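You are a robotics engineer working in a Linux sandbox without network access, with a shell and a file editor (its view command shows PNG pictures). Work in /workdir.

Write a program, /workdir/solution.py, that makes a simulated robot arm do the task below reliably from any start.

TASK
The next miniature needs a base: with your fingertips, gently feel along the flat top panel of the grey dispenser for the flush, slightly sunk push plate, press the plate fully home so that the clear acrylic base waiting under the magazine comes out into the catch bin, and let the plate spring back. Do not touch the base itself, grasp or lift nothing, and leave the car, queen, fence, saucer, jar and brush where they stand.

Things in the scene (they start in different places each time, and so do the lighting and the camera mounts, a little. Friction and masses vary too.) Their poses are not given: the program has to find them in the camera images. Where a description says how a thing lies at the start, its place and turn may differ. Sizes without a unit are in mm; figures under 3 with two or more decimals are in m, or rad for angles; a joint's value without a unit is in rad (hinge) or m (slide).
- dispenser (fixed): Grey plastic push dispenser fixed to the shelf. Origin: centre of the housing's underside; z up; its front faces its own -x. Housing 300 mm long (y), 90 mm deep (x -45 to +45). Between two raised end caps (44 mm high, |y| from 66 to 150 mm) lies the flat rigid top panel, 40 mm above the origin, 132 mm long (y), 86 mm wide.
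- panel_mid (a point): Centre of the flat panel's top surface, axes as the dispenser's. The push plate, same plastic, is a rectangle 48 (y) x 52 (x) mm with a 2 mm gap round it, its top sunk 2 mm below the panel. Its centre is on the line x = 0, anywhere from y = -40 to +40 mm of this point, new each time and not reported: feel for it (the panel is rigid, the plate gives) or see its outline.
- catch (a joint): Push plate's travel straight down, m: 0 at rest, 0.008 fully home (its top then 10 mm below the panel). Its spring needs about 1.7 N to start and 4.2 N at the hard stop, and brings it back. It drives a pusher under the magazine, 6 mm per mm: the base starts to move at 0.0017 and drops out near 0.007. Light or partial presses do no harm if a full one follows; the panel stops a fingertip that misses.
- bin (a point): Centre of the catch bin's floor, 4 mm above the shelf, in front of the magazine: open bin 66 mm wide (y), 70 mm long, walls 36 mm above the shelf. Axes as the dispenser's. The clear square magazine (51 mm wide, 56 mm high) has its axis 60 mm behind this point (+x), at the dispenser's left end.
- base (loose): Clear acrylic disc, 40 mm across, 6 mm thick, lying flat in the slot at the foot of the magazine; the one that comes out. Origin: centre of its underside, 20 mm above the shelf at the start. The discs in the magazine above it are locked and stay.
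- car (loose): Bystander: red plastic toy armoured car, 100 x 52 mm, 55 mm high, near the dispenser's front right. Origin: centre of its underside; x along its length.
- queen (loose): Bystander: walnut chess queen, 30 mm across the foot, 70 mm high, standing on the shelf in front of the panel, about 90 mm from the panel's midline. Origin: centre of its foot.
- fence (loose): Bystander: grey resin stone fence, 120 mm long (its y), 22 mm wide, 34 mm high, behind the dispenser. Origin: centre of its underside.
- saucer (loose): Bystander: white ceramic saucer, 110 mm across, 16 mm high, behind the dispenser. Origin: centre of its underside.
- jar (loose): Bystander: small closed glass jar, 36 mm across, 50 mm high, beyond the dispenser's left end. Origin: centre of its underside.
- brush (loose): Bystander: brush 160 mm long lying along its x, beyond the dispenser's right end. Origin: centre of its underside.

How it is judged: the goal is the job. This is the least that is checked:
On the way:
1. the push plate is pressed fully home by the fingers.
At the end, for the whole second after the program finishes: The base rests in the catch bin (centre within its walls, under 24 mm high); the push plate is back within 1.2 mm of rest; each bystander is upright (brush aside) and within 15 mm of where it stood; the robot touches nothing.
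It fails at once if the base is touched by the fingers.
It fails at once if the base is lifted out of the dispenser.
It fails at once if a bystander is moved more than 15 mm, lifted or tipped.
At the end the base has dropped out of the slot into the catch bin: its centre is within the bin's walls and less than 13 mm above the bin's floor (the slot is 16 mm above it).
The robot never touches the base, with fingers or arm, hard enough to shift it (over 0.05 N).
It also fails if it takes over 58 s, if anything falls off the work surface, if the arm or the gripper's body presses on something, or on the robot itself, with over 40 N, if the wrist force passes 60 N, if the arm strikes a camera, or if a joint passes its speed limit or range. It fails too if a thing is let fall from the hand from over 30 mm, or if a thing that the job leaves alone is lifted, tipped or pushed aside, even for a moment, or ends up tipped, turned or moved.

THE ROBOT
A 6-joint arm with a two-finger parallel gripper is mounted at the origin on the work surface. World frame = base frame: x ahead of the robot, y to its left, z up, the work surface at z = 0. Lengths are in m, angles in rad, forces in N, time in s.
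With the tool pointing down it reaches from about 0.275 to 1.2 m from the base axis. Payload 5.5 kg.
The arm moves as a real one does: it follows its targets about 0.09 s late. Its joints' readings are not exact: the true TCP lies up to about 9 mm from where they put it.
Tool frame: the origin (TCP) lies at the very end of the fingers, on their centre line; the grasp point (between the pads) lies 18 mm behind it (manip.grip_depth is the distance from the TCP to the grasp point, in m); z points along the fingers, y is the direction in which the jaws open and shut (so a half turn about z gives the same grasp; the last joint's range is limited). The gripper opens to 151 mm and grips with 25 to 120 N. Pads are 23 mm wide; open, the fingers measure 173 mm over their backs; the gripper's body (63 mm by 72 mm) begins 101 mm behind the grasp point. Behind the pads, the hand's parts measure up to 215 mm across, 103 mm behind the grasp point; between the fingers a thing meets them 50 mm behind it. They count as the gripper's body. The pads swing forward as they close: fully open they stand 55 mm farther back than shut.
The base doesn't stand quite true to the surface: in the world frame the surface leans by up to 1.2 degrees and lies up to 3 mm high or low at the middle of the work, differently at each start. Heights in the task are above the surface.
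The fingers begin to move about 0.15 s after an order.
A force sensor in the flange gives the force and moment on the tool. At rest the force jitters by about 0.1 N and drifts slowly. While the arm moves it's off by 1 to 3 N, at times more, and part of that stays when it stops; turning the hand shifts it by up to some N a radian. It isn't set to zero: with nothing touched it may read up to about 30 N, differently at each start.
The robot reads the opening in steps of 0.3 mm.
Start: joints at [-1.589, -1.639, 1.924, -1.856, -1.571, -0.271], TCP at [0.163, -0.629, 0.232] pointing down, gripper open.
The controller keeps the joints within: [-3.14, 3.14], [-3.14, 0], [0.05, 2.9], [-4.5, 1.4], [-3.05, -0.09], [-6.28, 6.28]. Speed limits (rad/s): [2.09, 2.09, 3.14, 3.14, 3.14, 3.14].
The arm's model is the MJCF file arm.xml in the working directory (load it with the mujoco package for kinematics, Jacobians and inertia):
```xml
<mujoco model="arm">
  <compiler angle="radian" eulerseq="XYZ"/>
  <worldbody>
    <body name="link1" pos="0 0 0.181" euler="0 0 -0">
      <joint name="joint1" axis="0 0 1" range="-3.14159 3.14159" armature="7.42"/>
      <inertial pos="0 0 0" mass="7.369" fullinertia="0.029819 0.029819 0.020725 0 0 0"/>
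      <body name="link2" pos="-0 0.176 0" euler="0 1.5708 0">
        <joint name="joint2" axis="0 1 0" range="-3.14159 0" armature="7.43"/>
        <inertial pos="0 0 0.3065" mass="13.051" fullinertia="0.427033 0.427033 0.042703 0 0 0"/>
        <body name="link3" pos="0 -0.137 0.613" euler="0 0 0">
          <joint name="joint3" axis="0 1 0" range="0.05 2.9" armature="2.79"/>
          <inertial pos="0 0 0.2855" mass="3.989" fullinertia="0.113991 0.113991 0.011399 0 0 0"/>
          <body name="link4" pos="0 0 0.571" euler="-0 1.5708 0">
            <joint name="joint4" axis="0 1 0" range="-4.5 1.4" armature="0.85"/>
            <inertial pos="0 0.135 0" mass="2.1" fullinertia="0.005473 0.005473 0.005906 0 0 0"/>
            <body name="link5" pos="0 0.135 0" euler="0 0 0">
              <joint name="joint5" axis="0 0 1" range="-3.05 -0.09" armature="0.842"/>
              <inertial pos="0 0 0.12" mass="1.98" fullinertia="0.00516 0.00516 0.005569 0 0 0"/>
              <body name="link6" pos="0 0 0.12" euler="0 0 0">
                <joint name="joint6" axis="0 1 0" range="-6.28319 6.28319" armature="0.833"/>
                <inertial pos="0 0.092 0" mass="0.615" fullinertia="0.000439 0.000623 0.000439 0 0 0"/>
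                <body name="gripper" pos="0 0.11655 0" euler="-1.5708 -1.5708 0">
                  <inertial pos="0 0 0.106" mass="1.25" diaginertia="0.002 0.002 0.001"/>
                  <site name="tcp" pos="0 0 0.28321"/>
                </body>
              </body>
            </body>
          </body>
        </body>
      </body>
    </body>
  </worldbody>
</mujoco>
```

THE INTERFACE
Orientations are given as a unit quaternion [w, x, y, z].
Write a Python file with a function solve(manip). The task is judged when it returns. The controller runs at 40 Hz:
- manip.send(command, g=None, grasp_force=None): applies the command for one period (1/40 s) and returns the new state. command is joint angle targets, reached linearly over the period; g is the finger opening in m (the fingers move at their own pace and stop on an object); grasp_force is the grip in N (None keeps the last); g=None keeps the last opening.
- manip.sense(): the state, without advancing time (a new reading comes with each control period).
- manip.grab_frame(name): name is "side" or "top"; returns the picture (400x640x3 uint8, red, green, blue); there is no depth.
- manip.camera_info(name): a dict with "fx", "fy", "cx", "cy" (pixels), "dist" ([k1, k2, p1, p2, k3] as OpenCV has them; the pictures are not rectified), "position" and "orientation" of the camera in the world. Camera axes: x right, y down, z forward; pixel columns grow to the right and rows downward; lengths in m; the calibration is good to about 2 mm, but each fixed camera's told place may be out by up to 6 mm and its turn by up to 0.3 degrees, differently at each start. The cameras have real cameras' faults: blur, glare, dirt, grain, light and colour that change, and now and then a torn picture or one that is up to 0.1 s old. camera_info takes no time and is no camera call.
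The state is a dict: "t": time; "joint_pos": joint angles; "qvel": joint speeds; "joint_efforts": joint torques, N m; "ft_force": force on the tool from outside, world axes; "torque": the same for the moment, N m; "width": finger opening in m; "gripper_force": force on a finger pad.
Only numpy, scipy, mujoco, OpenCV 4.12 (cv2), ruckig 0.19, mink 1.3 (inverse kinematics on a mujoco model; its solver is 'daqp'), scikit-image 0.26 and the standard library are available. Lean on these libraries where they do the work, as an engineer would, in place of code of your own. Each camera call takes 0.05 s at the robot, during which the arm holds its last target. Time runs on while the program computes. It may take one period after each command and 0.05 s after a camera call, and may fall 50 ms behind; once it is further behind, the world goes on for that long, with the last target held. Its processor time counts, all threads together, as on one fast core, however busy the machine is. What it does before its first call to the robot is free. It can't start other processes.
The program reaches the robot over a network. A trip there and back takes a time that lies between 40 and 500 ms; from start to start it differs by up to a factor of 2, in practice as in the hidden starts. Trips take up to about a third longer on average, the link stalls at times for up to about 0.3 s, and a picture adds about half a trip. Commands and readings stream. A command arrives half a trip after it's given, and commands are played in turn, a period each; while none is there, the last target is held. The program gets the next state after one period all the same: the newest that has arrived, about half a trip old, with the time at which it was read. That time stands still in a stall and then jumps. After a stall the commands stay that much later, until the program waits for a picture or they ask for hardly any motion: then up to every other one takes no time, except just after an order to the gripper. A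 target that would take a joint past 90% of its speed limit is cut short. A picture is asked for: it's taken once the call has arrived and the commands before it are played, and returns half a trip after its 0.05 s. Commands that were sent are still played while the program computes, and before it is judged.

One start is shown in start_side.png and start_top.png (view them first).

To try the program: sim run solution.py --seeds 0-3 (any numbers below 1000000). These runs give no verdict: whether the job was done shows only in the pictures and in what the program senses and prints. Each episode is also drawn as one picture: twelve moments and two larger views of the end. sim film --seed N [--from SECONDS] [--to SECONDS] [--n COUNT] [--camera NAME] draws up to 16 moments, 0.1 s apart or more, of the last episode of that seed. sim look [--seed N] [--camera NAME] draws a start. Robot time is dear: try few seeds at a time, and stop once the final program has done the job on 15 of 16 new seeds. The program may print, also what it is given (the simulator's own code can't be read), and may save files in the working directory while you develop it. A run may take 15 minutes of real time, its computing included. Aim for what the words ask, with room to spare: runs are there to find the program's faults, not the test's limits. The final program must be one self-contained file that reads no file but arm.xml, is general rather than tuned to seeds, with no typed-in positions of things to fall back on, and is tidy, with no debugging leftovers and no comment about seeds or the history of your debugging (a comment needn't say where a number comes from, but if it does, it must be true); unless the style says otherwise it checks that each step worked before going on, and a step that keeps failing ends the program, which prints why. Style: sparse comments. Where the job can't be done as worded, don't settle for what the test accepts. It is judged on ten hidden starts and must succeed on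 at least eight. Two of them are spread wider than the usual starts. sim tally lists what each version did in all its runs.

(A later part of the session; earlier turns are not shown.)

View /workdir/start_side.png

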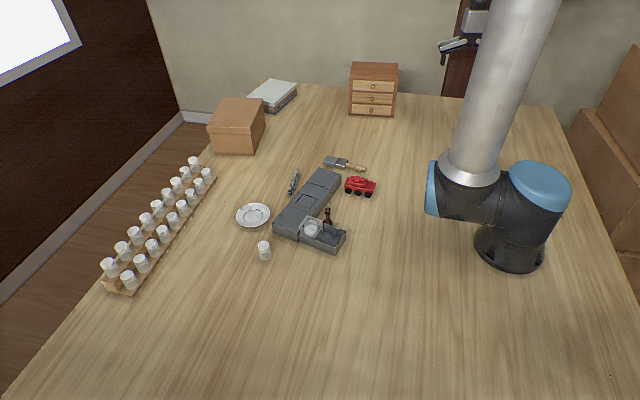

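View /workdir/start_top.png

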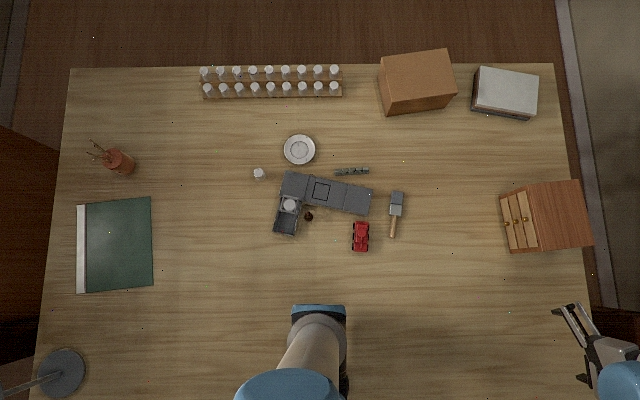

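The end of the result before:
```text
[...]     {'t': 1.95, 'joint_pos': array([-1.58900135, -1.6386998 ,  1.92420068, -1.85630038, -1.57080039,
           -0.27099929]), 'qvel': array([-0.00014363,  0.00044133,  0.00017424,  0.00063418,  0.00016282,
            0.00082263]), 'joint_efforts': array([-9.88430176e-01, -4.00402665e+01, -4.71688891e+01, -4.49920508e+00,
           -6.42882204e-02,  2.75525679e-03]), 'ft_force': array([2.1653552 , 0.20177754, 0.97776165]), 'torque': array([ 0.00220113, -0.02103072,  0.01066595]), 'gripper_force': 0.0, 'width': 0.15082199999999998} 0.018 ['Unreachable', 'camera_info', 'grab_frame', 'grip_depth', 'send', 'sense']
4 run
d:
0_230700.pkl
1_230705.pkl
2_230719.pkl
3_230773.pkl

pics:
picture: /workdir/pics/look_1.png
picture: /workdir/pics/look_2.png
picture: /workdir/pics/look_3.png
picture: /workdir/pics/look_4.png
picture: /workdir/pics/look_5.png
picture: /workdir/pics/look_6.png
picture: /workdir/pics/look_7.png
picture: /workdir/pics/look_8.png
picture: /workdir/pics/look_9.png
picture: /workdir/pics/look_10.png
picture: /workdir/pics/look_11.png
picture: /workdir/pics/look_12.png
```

```bash
cd /workdir; python -c "
import cv2,numpy as np
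I=[cv2.imread('pics/look_%d.png'%i) for i in range(1,13)];print(I[0].shape)
cv2.imwrite('z.png',np.vstack([np.hstack(I[i:i+3]) for i in range(0,12,3)]))"
```

View /workdir/z.png

```text
(400, 640, 3)
```

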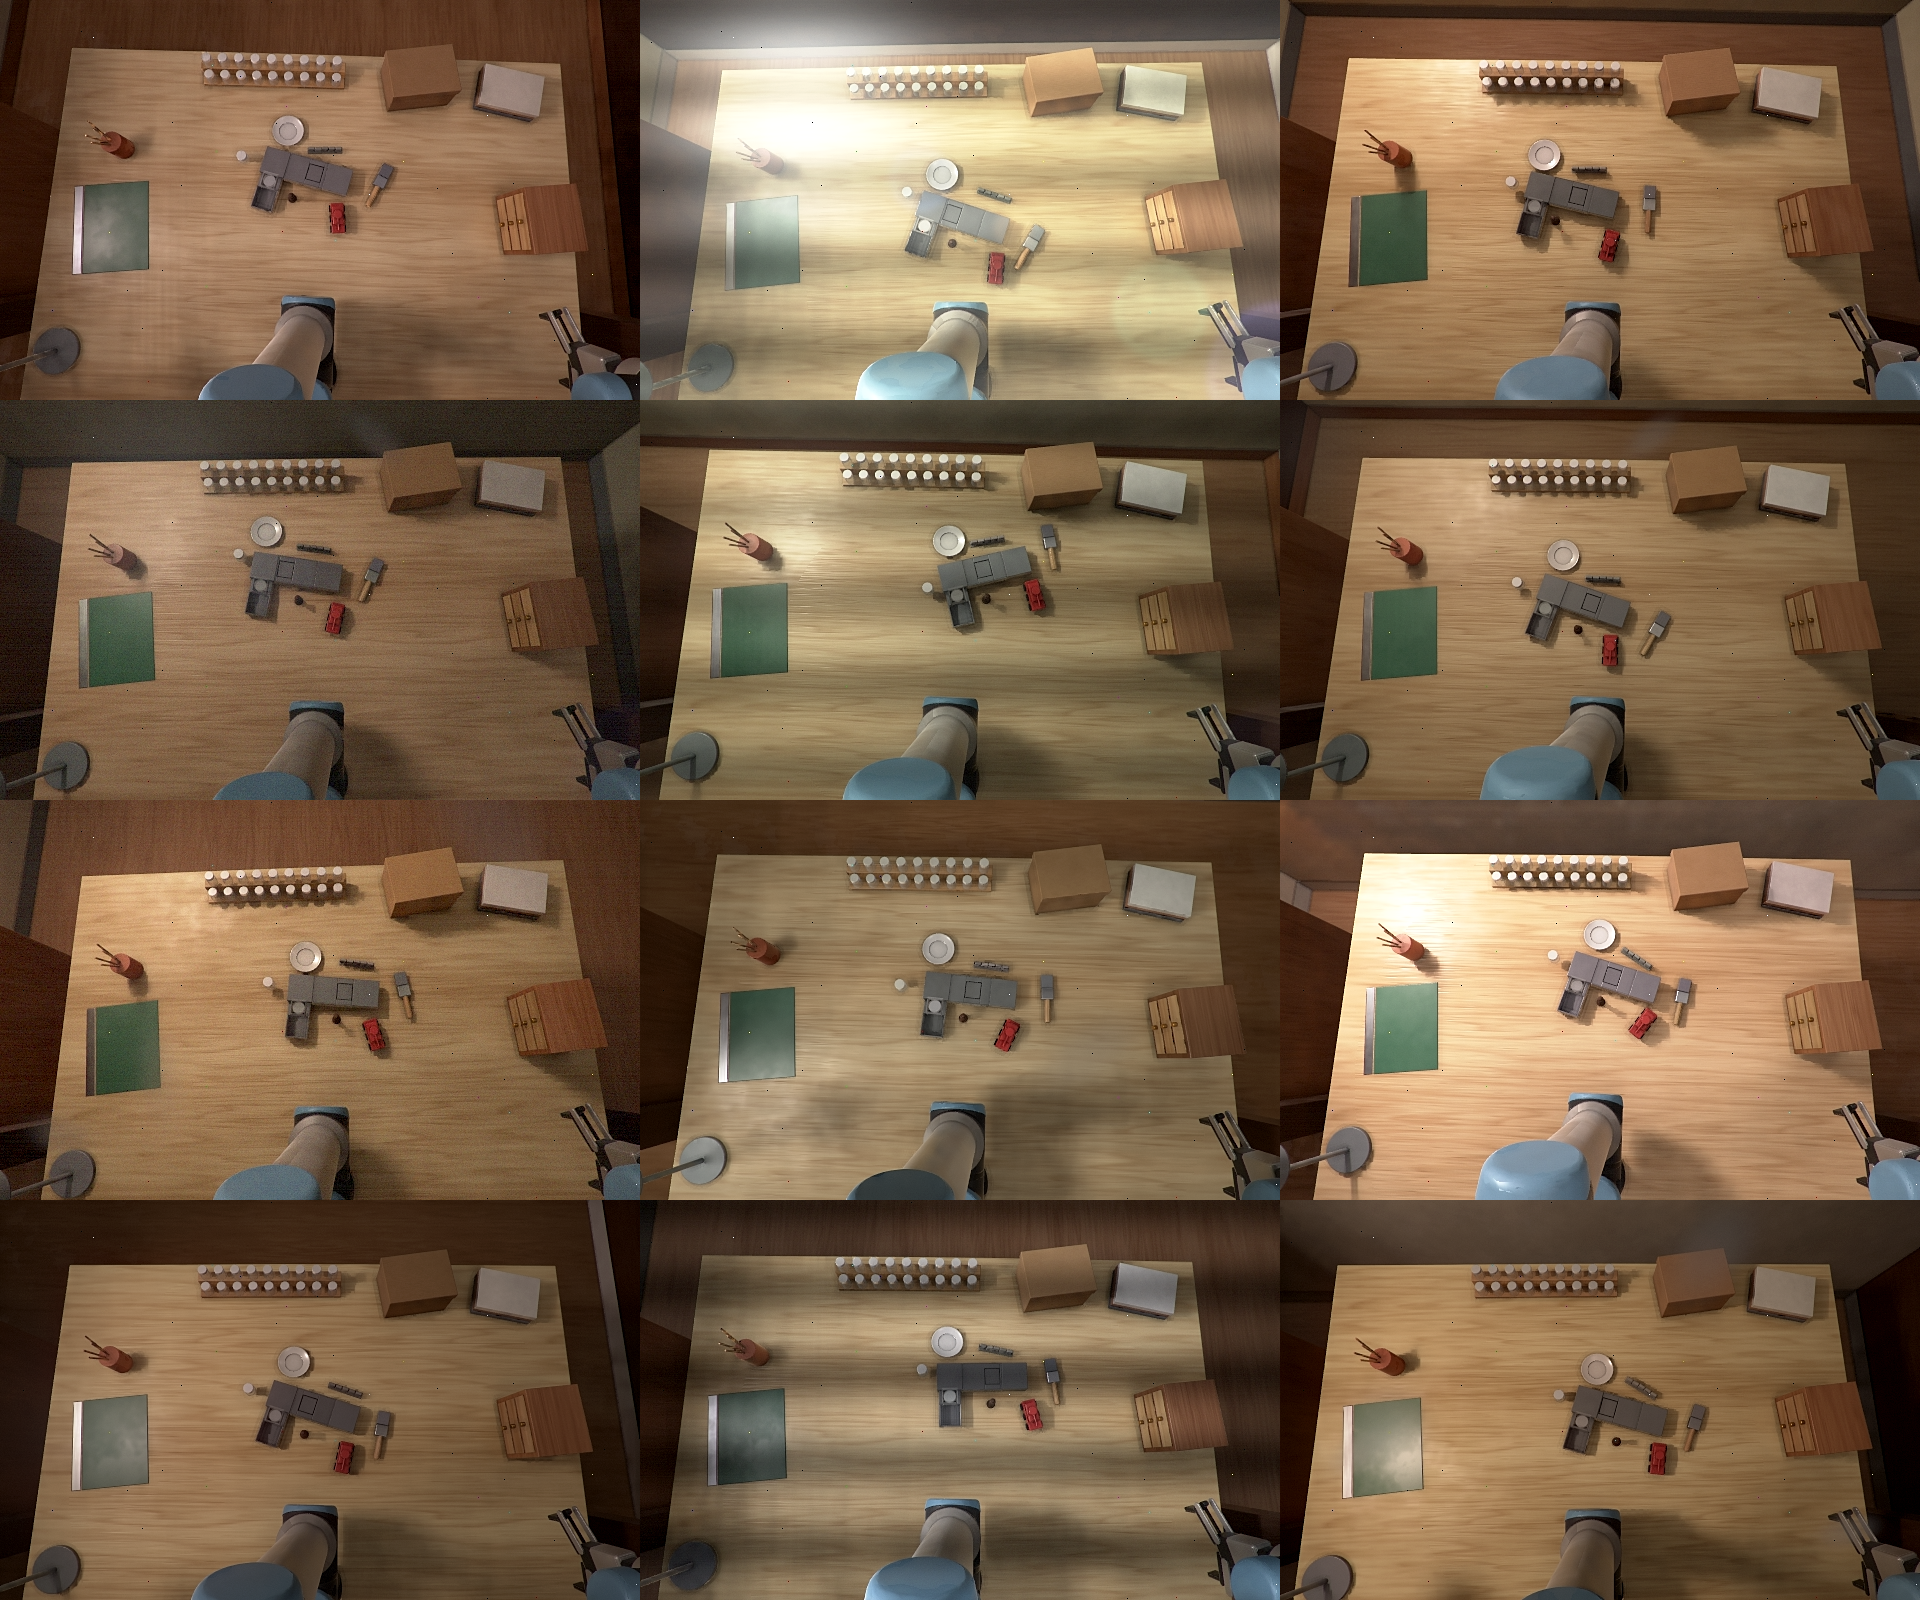

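```bash
cd /workdir; cat > r.py <<'E'
import pickle,glob,cv2,numpy as np
from scipy.spatial.transform import Rotation as R
def proj(cam,P):
    Rm=R.from_quat(np.roll(cam['orientation'],-1)).as_matrix()
    p=(P-cam['position'])@Rm
    K=np.array([[cam['fx'],0,cam['cx']],[0,cam['fy'],cam['cy']],[0,0,1]])
    return cv2.projectPoints(p.reshape(-1,3),np.zeros(3),np.zeros(3),K,cam['dist'])[0].reshape(*P.shape[:-1],2).astype('f4')
rows=[]
for f in sorted(glob.glob('d/*.pkl')):
    D=pickle.load(open(f,'rb'));row=[]
    for c in('top','side'):
        cam,I=D[c];I=np.median(I,0).astype('u1')
        X,Y=np.meshgrid(np.arange(.75,.3,-.001),np.arange(.25,-.25,-.001),indexing='ij')
        m=proj(cam,np.dstack([X,Y,X*0+.042]))
        row.append(cv2.remap(I,m,None,cv2.INTER_CUBIC)[...,::-1])
    rows.append(np.vstack(row))
cv2.imwrite('z.png',np.hstack(rows))
E
python r.py
```

View /workdir/z.png

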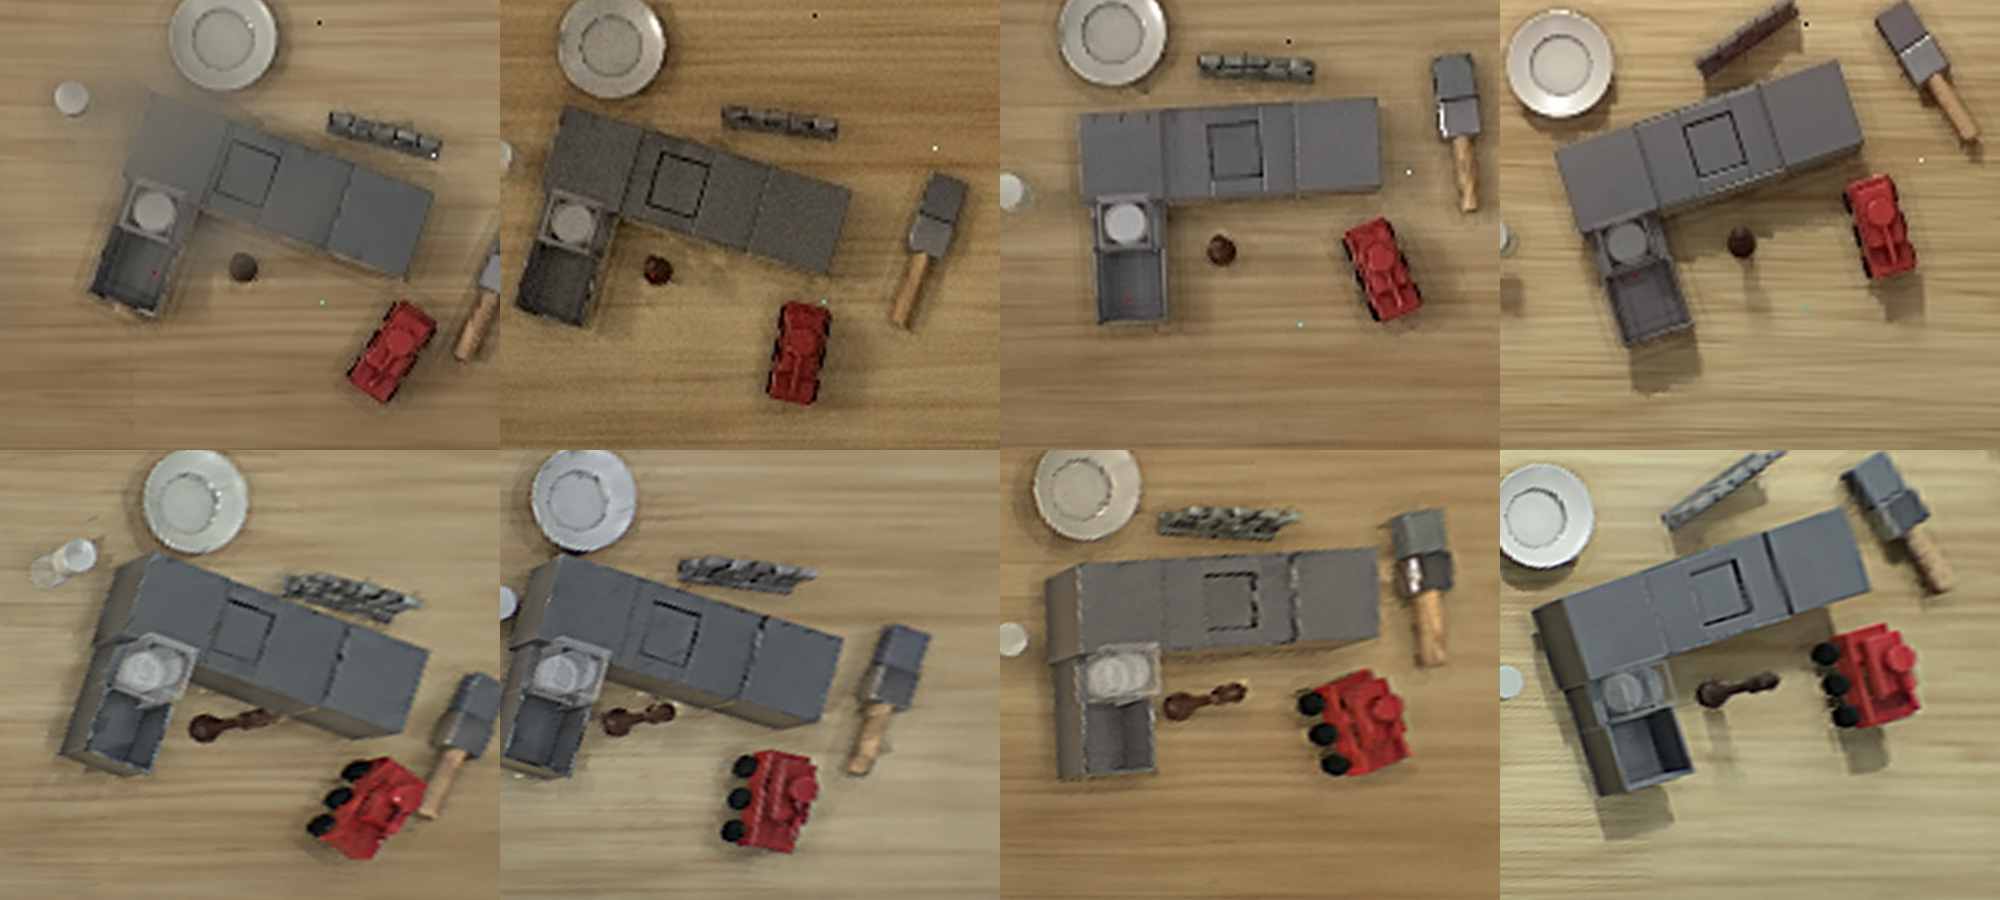

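```bash
cd /workdir; for s in $(seq 22 57); do sim look --seed $s --camera top >/dev/null; done
cat > solution.py <<'E'
"""Find the dispenser's push plate by sight and touch, and press out one base."""
import cv2
import mink
import mujoco
import numpy as np
from ruckig import InputParameter, Ruckig, Trajectory
from scipy.spatial.transform import Rotation

cv2.setNumThreads(1)

DT = 1 / 40

# Dispenser geometry in its own frame; rectangles are (x0, x1, y0, y1).
HOUSING = (-0.045, 0.045, -0.150, 0.150)
CHUTE = (-0.168, -0.045, 0.068, 0.138)
BIN_CENTRE = (-0.132, 0.103)
BIN_FLOOR_Z = 0.004
PANEL_Z = 0.040
PLATE_SIZE = (0.052, 0.048)
PLATE_GAP = 0.002
PLATE_RANGE = 0.040


class Failure(Exception):
    pass


# ---------------------------------------------------------------- vision

class Frame:
    """A pose in the plane of the work surface."""

    def __init__(self, x, y, yaw):
        self.origin, self.yaw = np.array([x, y]), yaw
        c, s = np.cos(yaw), np.sin(yaw)
        self.rot = np.array([[c, -s], [s, c]])

    def world(self, xy):
        return self.origin + np.asarray(xy) @ self.rot.T

    def local(self, xy):
        return (np.asarray(xy) - self.origin) @ self.rot


def grid(half_x, half_y, step):
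    nx, ny = round(half_x / step), round(half_y / step)
    return np.moveaxis(np.mgrid[-nx:nx + 1, -ny:ny + 1], 0, -1) * step


def inside(xy, rect, margin=0.0, soft=0.002):
    """Soft-edged mask of a rectangle grown by margin."""
    x, y = xy[..., 0], xy[..., 1]
    depth = np.minimum.reduce([x - rect[0], rect[1] - x, y - rect[2], rect[3] - y])
    return np.clip((depth + margin) / soft + 0.5, 0, 1).astype(np.float32)


class View:
    """The median of a few pictures from one camera, sampled at world points."""

    def __init__(self, cam, frames):
        self.cam = cam
        self.rgb = np.median(frames, axis=0).astype(np.float32)

    def sample(self, xy, z):
        cam = self.cam
        rot = Rotation.from_quat(np.roll(cam["orientation"], -1)).as_matrix()
        p = (np.dstack([xy, np.full(xy.shape[:2], z)]) - cam["position"]) @ rot
        u, v = p[..., 0] / p[..., 2], p[..., 1] / p[..., 2]
        k1, k2, p1, p2, k3 = cam["dist"]
        r2 = u * u + v * v
        radial = 1 + r2 * (k1 + r2 * (k2 + r2 * k3))
        col = cam["cx"] + cam["fx"] * (u * radial + 2 * p1 * u * v + p2 * (r2 + 2 * u * u))
        row = cam["cy"] + cam["fy"] * (v * radial + 2 * p2 * u * v + p1 * (r2 + 2 * v * v))
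        return cv2.remap(self.rgb, col.astype(np.float32), row.astype(np.float32),
                         cv2.INTER_LINEAR, borderMode=cv2.BORDER_REPLICATE)


def greyness(rgb):
    """High on grey plastic, low on wood, whatever the brightness."""
    ratio = np.log((rgb[..., 2] + 8) / (rgb[..., 0] + 8))
    return np.maximum(ratio, np.median(ratio) - 0.1)


def body_template(xy, step):
    """The dispenser's L-shaped footprint, with a negative rim that balances it."""
    body = np.maximum(inside(xy, HOUSING, 0, step), inside(xy, CHUTE, 0, step))
    rim = np.maximum(inside(xy, HOUSING, 0.02, step), inside(xy, CHUTE, 0.02, step)) - body
    return body / body.sum() - rim / rim.sum()


def match_body(view, centre, half_size, yaws, step):
    reach = 0.235
    xy = centre + grid(half_size[0] + reach, half_size[1] + reach, step)
    grey = greyness(view.sample(xy, PANEL_Z))
    patch = grid(reach, reach, step)
    best = (-np.inf, None)
    for yaw in yaws:
        template = body_template(Frame(0, 0, yaw).local(patch), step)
        _, score, _, (j, i) = cv2.minMaxLoc(cv2.matchTemplate(grey, template, cv2.TM_CCORR))
        if score > best[0]:
            best = (score, Frame(*xy[i + len(patch) // 2, j + len(patch) // 2], yaw))
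    return best


def find_dispenser(view):
    """Returns the dispenser's frame and how well its outline fits (a correlation)."""
    _, frame = match_body(view, np.array([0.6, 0.0]), (0.3, 0.45),
                          np.radians(np.arange(-90, 91, 5)), 0.006)
    _, frame = match_body(view, frame.origin, (0.012, 0.012),
                          frame.yaw + np.radians(np.arange(-5, 5.1, 0.5)), 0.002)
    xy = grid(0.2, 0.2, 0.002)
    template = body_template(xy, 0.002)
    grey = greyness(view.sample(frame.world(xy), PANEL_Z))
    used = template != 0
    return frame, np.corrcoef(grey[used], template[used])[0, 1]


def find_outline(view, frame):
    """Returns the centre of the plate's dark outline in the frame, and its fit."""
    step = 0.001
    patch = grid(0.033, 0.031, step)
    hx, hy = np.array(PLATE_SIZE) / 2
    plate = (-hx, hx, -hy, hy)
    gap = inside(patch, plate, PLATE_GAP, step) - inside(patch, plate, 0, step)
    template = cv2.GaussianBlur(gap, None, 1.5)
    xy = grid(0.033 + 0.008, 0.031 + PLATE_RANGE + 0.008, step)
    light = np.log(view.sample(frame.world(xy), PANEL_Z).mean(axis=2) + 8)
    dark = cv2.morphologyEx(light, cv2.MORPH_BLACKHAT, np.ones((9, 9), np.uint8))
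    _, fit, _, (j, i) = cv2.minMaxLoc(cv2.matchTemplate(dark, template, cv2.TM_CCOEFF_NORMED))
    return xy[i + patch.shape[0] // 2, j + patch.shape[1] // 2], fit
E
cat > tv.py <<'E'
import pickle,glob,time,cv2,numpy as np
from solution import *
L=[pickle.load(open(f,'rb'))['top'] for f in sorted(glob.glob('d/*.pkl'))]
cam=L[1][0]
L+=[(cam,[cv2.imread('pics/look_%d.png'%i)[...,::-1]]) for i in range(1,49)]
T=[]
for k,(c,I) in enumerate(L):
    t=time.time();v=View(c,I);f,s=find_dispenser(v);p,s2=find_outline(v,f)
    print(k,f.origin.round(3),round(np.degrees(f.yaw),1),'%.2f'%s,p,'%.2f'%s2,'%.2f'%(time.time()-t))
    im=v.sample(f.world(-grid(.18,.17,.0015)+[-.05,0]),.04).astype('u1')[30:-30,:,::-1].copy()
    px=lambda x,y:(int(round(113-y/.0015)),int(round(90-(x+.05)/.0015)))
    for r in(HOUSING,CHUTE):cv2.rectangle(im,px(r[0],r[2]),px(r[1],r[3]),(0,255,0))
    cv2.circle(im,px(*p),2,(0,0,255),-1);cv2.putText(im,str(k),(150,170),0,.5,(255,0,0));T.append(im)
T+=[T[0]*0]*4
cv2.imwrite('z.png',np.vstack([np.hstack(T[i:i+8]) for i in range(0,56,8)]))
E
python tv.py
```

View /workdir/z.png

```text
0 [ 0.566 -0.028] -20.5 0.88 [-0.001  0.033] 0.84 0.12
1 [0.56  0.056] -16.5 0.93 [0.001 0.017] 0.87 0.11
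2 [0.6   0.022] 3.0 0.95 [ 0.    -0.007] 0.75 0.11
3 [0.604 0.042] 17.0 0.94 [ 0.    -0.006] 0.84 0.12
4 [0.68  0.026] -15.5 0.94 [ 0.    -0.029] 0.86 0.09
5 [ 0.524 -0.03 ] -18.0 0.89 [0.    0.035] 0.84 0.09
6 [0.596 0.072] -13.0 0.91 [ 0.002 -0.021] 0.87 0.09
7 [0.678 0.06 ] -8.5 0.91 [0.    0.036] 0.79 0.08
8 [ 0.688 -0.1  ] 13.5 0.92 [0.001 0.002] 0.86 0.08
9 [0.58  0.034] -19.0 0.94 [-0.001 -0.029] 0.88 0.09
10 [ 0.612 -0.064] -4.0 0.91 [ 0.001 -0.039] 0.83 0.08
11 [ 0.618 -0.054] -6.0 0.93 [-0.001 -0.01 ] 0.82 0.08
12 [ 0.66  -0.066] -17.5 0.95 [0.001 0.005] 0.85 0.09
13 [0.558 0.002] -16.5 0.88 [0.002 0.017] 0.88 0.08
14 [ 0.662 -0.092] 1.0 0.95 [ 0.001 -0.035] 0.81 0.08
15 [ 0.546 -0.086] -15.0 0.90 [0.001 0.039] 0.85 0.09
16 [ 0.598 -0.042] 6.5 0.86 [-0.003  0.04 ] 0.82 0.09
17 [0.61  0.064] -16.0 0.81 [0.    0.028] 0.88 0.08
18 [ 0.652 -0.118] 0.0 0.92 [0.001 0.004] 0.85 0.09
19 [ 0.698 -0.21 ] -3.0 0.93 [ 0.001 -0.028] 0.77 0.08
20 [ 0.588 -0.118] 7.5 0.95 [0.    0.003] 0.84 0.09
21 [ 0.64  -0.176] -8.0 0.94 [0.    0.022] 0.83 0.09
22 [ 0.642 -0.03 ] -18.5 0.93 [ 0.001 -0.015] 0.82 0.09
23 [ 0.634 -0.104] -8.5 0.91 [ 0.001 -0.04 ] 0.83 0.08
24 [0.59  0.026] 6.0 0.94 [0.001 0.03 ] 0.84 0.08
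25 [ 0.646 -0.134] 6.0 0.93 [ 0.001 -0.037] 0.73 0.09
26 [0.644 0.092] -5.5 0.90 [-0.001  0.038] 0.80 0.09
27 [0.612 0.044] -11.0 0.93 [ 0.    -0.012] 0.81 0.09
28 [ 0.658 -0.05 ] 5.5 0.91 [0.002 0.023] 0.82 0.09
29 [ 0.66 -0.09] 19.0 0.92 [ 0.002 -0.045] 0.81 0.08
30 [ 0.55 -0.08] -4.5 0.94 [-0.001 -0.001] 0.82 0.09
31 [ 0.66  -0.054] 10.5 0.80 [ 0.001 -0.005] 0.88 0.08
32 [ 0.724 -0.064] 5.0 0.89 [ 0.001 -0.038] 0.85 0.08
33 [0.528 0.106] -6.5 0.92 [-0.001  0.022] 0.83 0.08
34 [0.51  0.042] -16.5 0.93 [-0.001  0.034] 0.87 0.09
35 [0.594 0.01 ] 13.5 0.91 [ 0.001 -0.013] 0.87 0.08
36 [ 0.666 -0.02 ] 7.0 0.88 [0.001 0.039] 0.86 0.09
37 [ 0.586 -0.116] 13.5 0.91 [ 0.001 -0.027] 0.83 0.08
38 [0.624 0.046] 21.0 0.90 [0.001 0.026] 0.86 0.08
39 [0.566 0.034] 12.5 0.93 [0.    0.022] 0.87 0.09
40 [ 0.658 -0.104] 5.0 0.93 [ 0.    -0.034] 0.84 0.09
41 [0.704 0.154] -14.0 0.93 [ 0.    -0.014] 0.85 0.08
42 [0.616 0.026] 6.5 0.90 [0.001 0.029] 0.85 0.09
43 [0.558 0.046] 6.5 0.94 [ 0.002 -0.04 ] 0.83 0.09
44 [0.6  0.17] 19.5 0.93 [-0.001  0.01 ] 0.79 0.09
45 [ 0.52  -0.034] -11.0 0.91 [ 0.    -0.025] 0.85 0.09
46 [ 0.504 -0.038] -19.0 0.93 [0.    0.037] 0.84 0.08
47 [0.61  0.086] 19.0 0.92 [0.001 0.013] 0.85 0.09
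48 [ 0.63  -0.038] 4.0 0.94 [ 0.    -0.005] 0.83 0.09
49 [0.526 0.122] -11.0 0.95 [0.   0.02] 0.84 0.08
50 [ 0.648 -0.078] 10.5 0.93 [ 0.002 -0.023] 0.81 0.09
51 [ 0.63  -0.068] -5.5 0.93 [ 0.001 -0.029] 0.82 0.09
```

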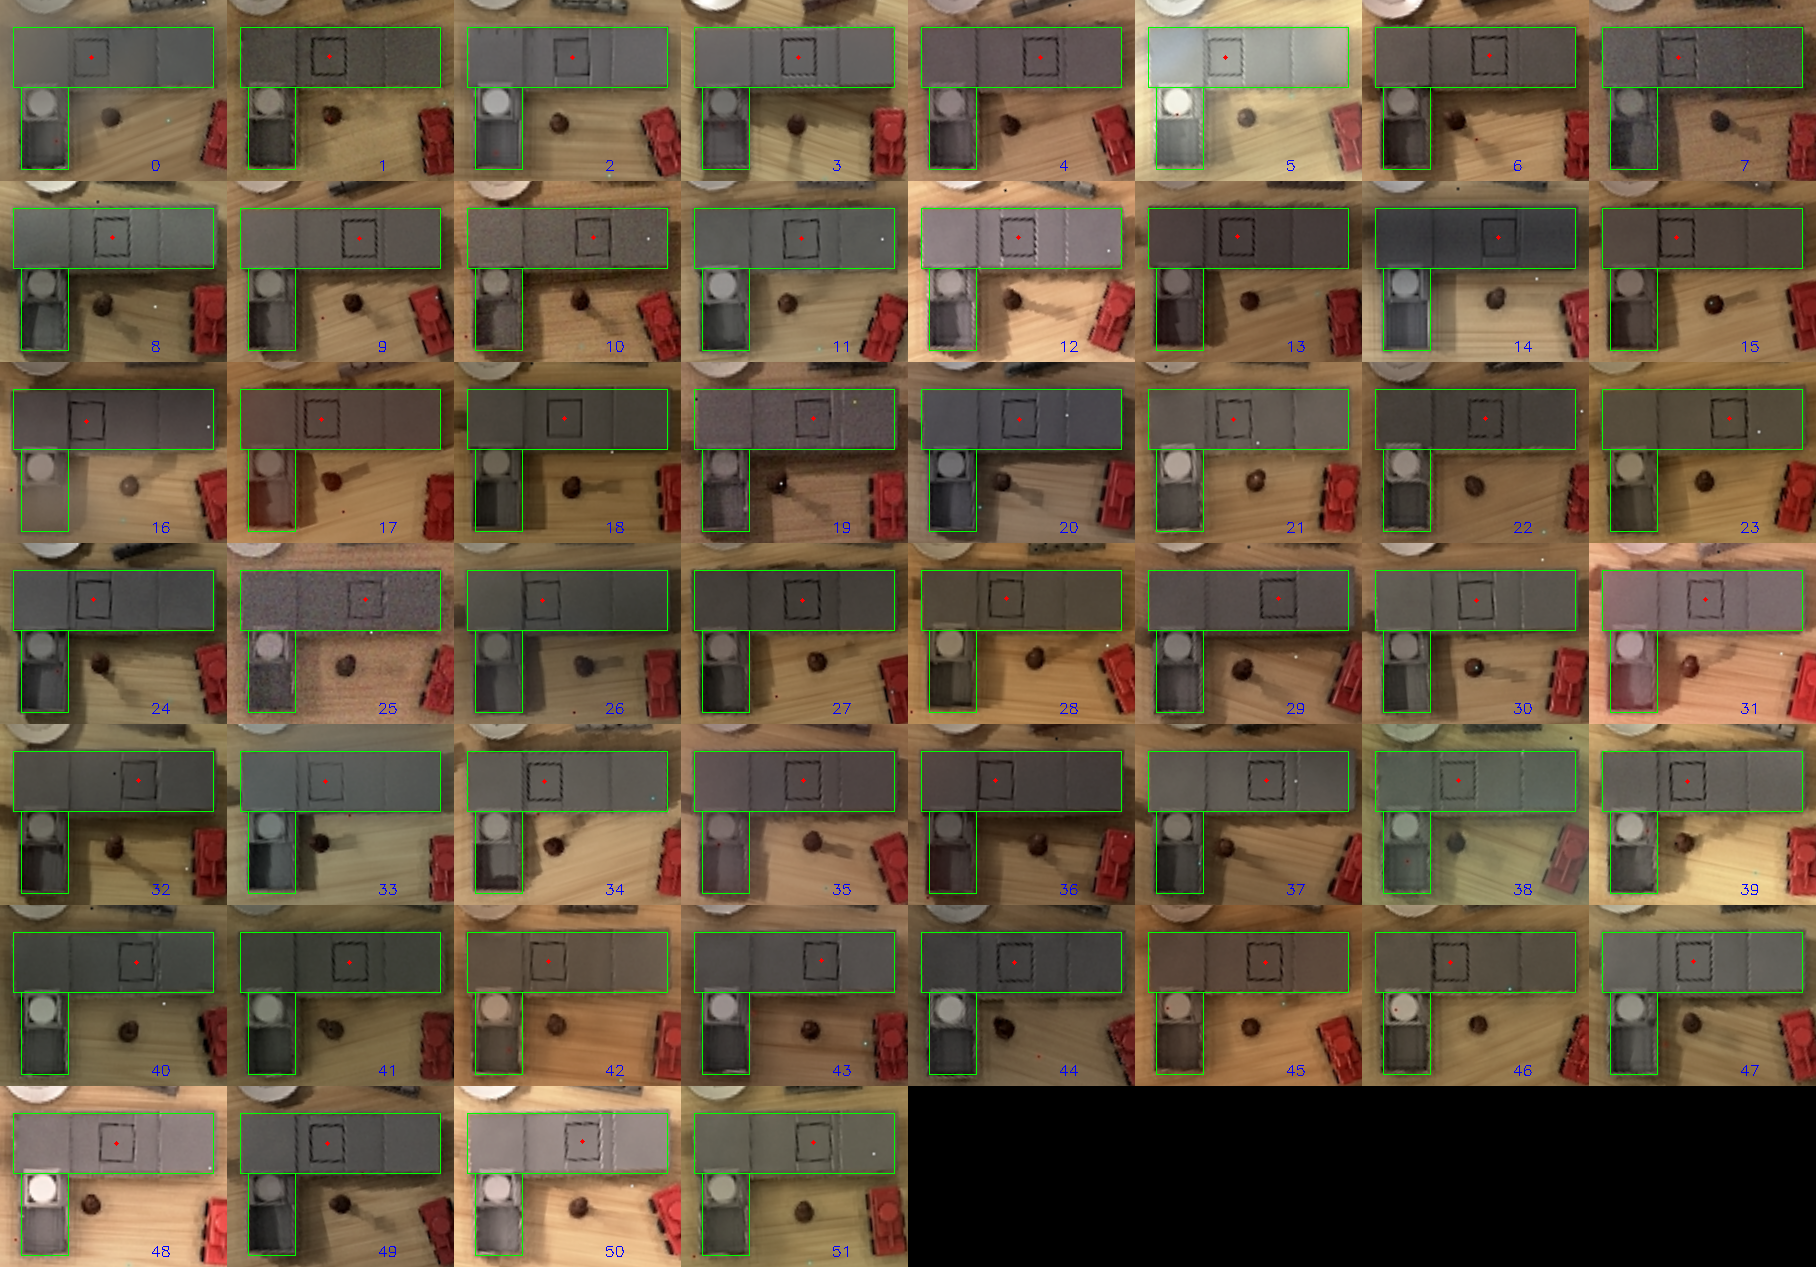

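```bash
cd /workdir; cp solution.py vision_part.py; cat > arm_part.py <<'E'


# ---------------------------------------------------------------- motion

class Arm:
    """Moves the downward-pointing fingertips and keeps the latest readings."""

    def __init__(self, manip):
        self.manip = manip
        model = mujoco.MjModel.from_xml_path("arm.xml")
        self.ik = mink.Configuration(model)
        self.fk = mink.Configuration(model)
        self.task = mink.FrameTask("tcp", "site", position_cost=1.0, orientation_cost=0.5)
        self.state = manip.sense()
        self.ik.update(np.array(self.state["joint_pos"]))
        start = self.ik.get_transform_frame_to_world("tcp", "site")
        x_axis = start.rotation().as_matrix()[:, 0]
        self.target = np.append(start.translation(), np.arctan2(x_axis[1], x_axis[0]))

    @property
    def tip(self):
        self.fk.update(np.array(self.state["joint_pos"]))
        return self.fk.get_transform_frame_to_world("tcp", "site").translation()

    def step(self, target):
        """Commands (x, y, z, yaw) for one period, fingers shut."""
        self.target = np.array(target, float)
        rot = mink.SO3.from_z_radians(target[3]) @ mink.SO3.from_x_radians(np.pi)
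        self.task.set_target(mink.SE3.from_rotation_and_translation(rot, self.target[:3]))
        for _ in range(2):
            self.ik.integrate_inplace(mink.solve_ik(self.ik, [self.task], DT, "daqp", 1e-9), DT)
        self.state = self.manip.send(self.ik.q, g=0.0)

    def path(self, goal, speed, accel):
        inp = InputParameter(4)
        inp.current_position, inp.target_position = self.target, goal
        inp.max_velocity = [speed] * 3 + [1.0]
        inp.max_acceleration = [accel] * 3 + [2.0]
        inp.max_jerk = [8 * accel] * 3 + [16.0]
        traj = Trajectory(4)
        Ruckig(4).calculate(inp, traj)
        times = np.arange(DT, traj.duration + DT, DT)
        return [traj.at_time(min(t, traj.duration))[0] for t in times]
E
cat vision_part.py arm_part.py > exp.py; cat >> exp.py <<'E'
import pickle,os
def solve(m):
    a=Arm(m);log=[]
    def st(t):
        a.step(t);s=a.state;log.append([s['t'],*a.target,*a.tip,*s['ft_force'],*s['torque'],s['width']])
    def mv(g,v=.4,ac=.8):
        for p in a.path(g,v,ac):st(p)
    def hold(n):
        for _ in range(n):st(a.target)
    look=lambda c:(m.camera_info(c),[m.grab_frame(c) for _ in range(3)])
    D={'top0':look('top'),'side0':look('side')}
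    v=View(*D['top0']);f,s=find_dispenser(v);p,_=find_outline(v,f)
    yaw=f.yaw+np.pi*round((a.target[3]-f.yaw+1)/np.pi);print(a.target,f.yaw,yaw,p)
    home=a.target.copy()
    P=lambda xy,z:[*f.world(xy),z,yaw]
    r=p-[0,np.sign(p[1])*.038]
    mv(P(r,.25));mv(P(r,.058),.2,.5);hold(20)
    def down(v,thr):
        f0=np.mean([l[10] for l in log[-6:]])
        while a.target[2]>.015:
            st(a.target-[0,0,v*DT,0])
            if a.state['ft_force'][2]-f0>thr:break
        z=a.tip[2];print('contact',z,a.target[2],a.state['t']);return z
    z=down(.004,3.5);hold(20);D['sidec']=look('side')
    mv(P(r,z+.003),.03,.2);mv(P(p,z+.003),.05,.2);hold(20)
    down(.002,7);hold(30)
    while a.target[2]<z+.003:st(a.target+[0,0,.003*DT,0])
    hold(20)
    mv(P(p,.25),.2,.5);mv(home+[0,0,.02,0]);hold(10)
    D['top1']=look('top');D['side1']=look('side');D['log']=np.array(log)
    pickle.dump(D,open('e/%d.pkl'%len(os.listdir('e')),'wb'))
E
mkdir -p e; sim run exp.py --seeds 1
cat > pl.py <<'E'
import pickle,sys,numpy as np,cv2
L=pickle.load(open(sys.argv[1],'rb'))['log']
L=L[L[:,3]<.062]
im=np.full((900,1800,3),255,'u1');t=L[:,0];X=(t-t[0])/(t[-1]-t[0])*1750+40
def pl(y,lo,hi,y0,c,step):
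    for g in np.arange(lo,hi,step):
        Y=int(y0+440-(g-lo)/(hi-lo)*440);cv2.line(im,(0,Y),(1800,Y),(225,)*3);cv2.putText(im,'%g'%g,(0,Y),0,.4,(0,0,0))
    cv2.polylines(im,[np.c_[X,y0+440-(y-lo)/(hi-lo)*440].astype('i4')],0,c)
for s in range(int(t[0])+1,int(t[-1])+1):
    x=int(np.interp(s,t,X));cv2.line(im,(x,0),(x,900),(225,)*3);cv2.putText(im,str(s),(x,895),0,.4,(0,0,0))
pl(L[:,3]*1e3,20,62,0,(255,0,0),2);pl(L[:,7]*1e3,20,62,0,(0,0,255),2)
for k,c in((8,(0,160,0)),(9,(200,150,0)),(10,(0,0,255))):pl(L[:,k]-L[10,k],-4,24,450,c,2)
cv2.imwrite('z.png',im)
E
python pl.py e/0.pkl
```

View /workdir/z.png

```text
seed 1: ran (31.83 s, 0.06 s of it while the program computed)
  peaks (forces smoothed over 0.04 s; joint_speed as a share of its limit): {'wrist_N': 24.07, 'joint_speed': 0.48}
  printed:
    [ 0.16256849 -0.62935782  0.2320096  -1.31799705] 0.296705972839036 0.296705972839036 [ 0.    -0.007]
    contact 0.04349148069942105 0.04279999999999955 9.3417
    contact 0.03322437449389831 0.032641480699420654 19.3833
seed 1 drawn, picture: /workdir/pics/film_5_1.png
1 run
```

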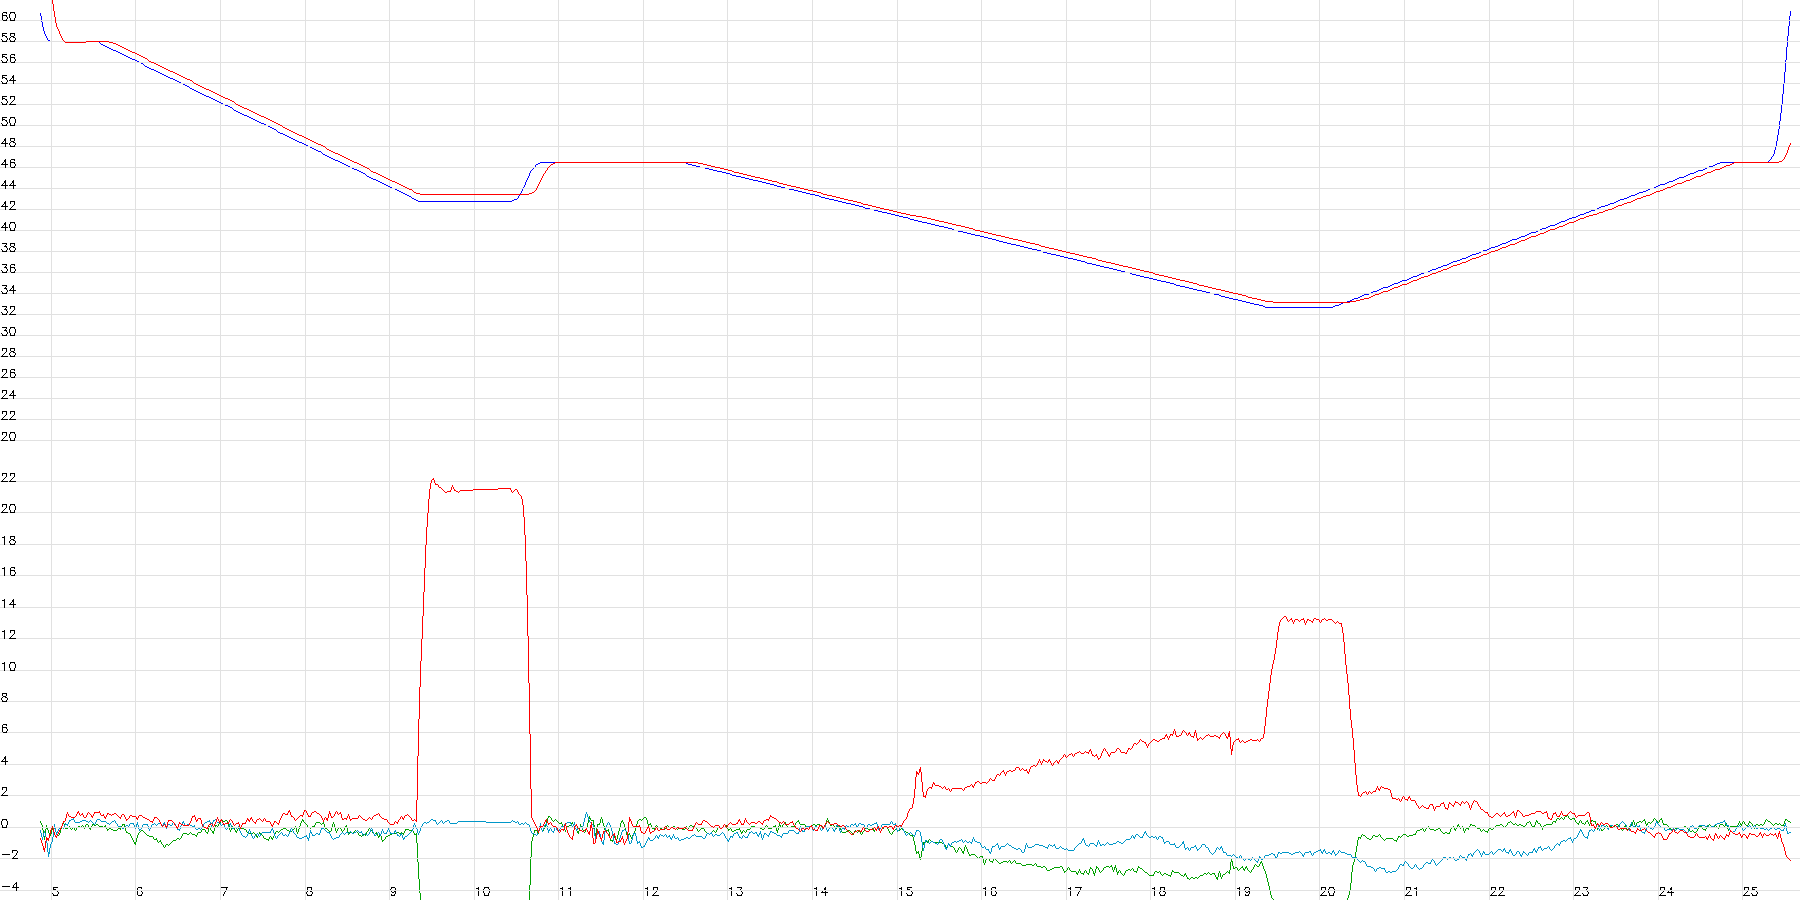

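View /workdir/pics/film_5_1.png

```bash
cd /workdir; cat > b.py <<'E'
import pickle,sys,cv2,numpy as np
from solution import *
D=pickle.load(open('e/0.pkl','rb'))
f,_=find_dispenser(View(*D['top0']))
xy=f.world(-grid(.09,.07,.0004)+[-.11,.103])
T=[np.clip(View(*D[k]).sample(xy,.01)*1.6,0,255).astype('u1')[...,::-1] for k in('top0','top1','side0','side1')]
c=cv2.resize(D['sidec'][1][0][100:280,200:434,::-1],(1404,1080),interpolation=cv2.INTER_CUBIC)
cv2.imwrite('z2.png',np.vstack([np.hstack(T),c]))
E
python b.py
```

View /workdir/z2.png

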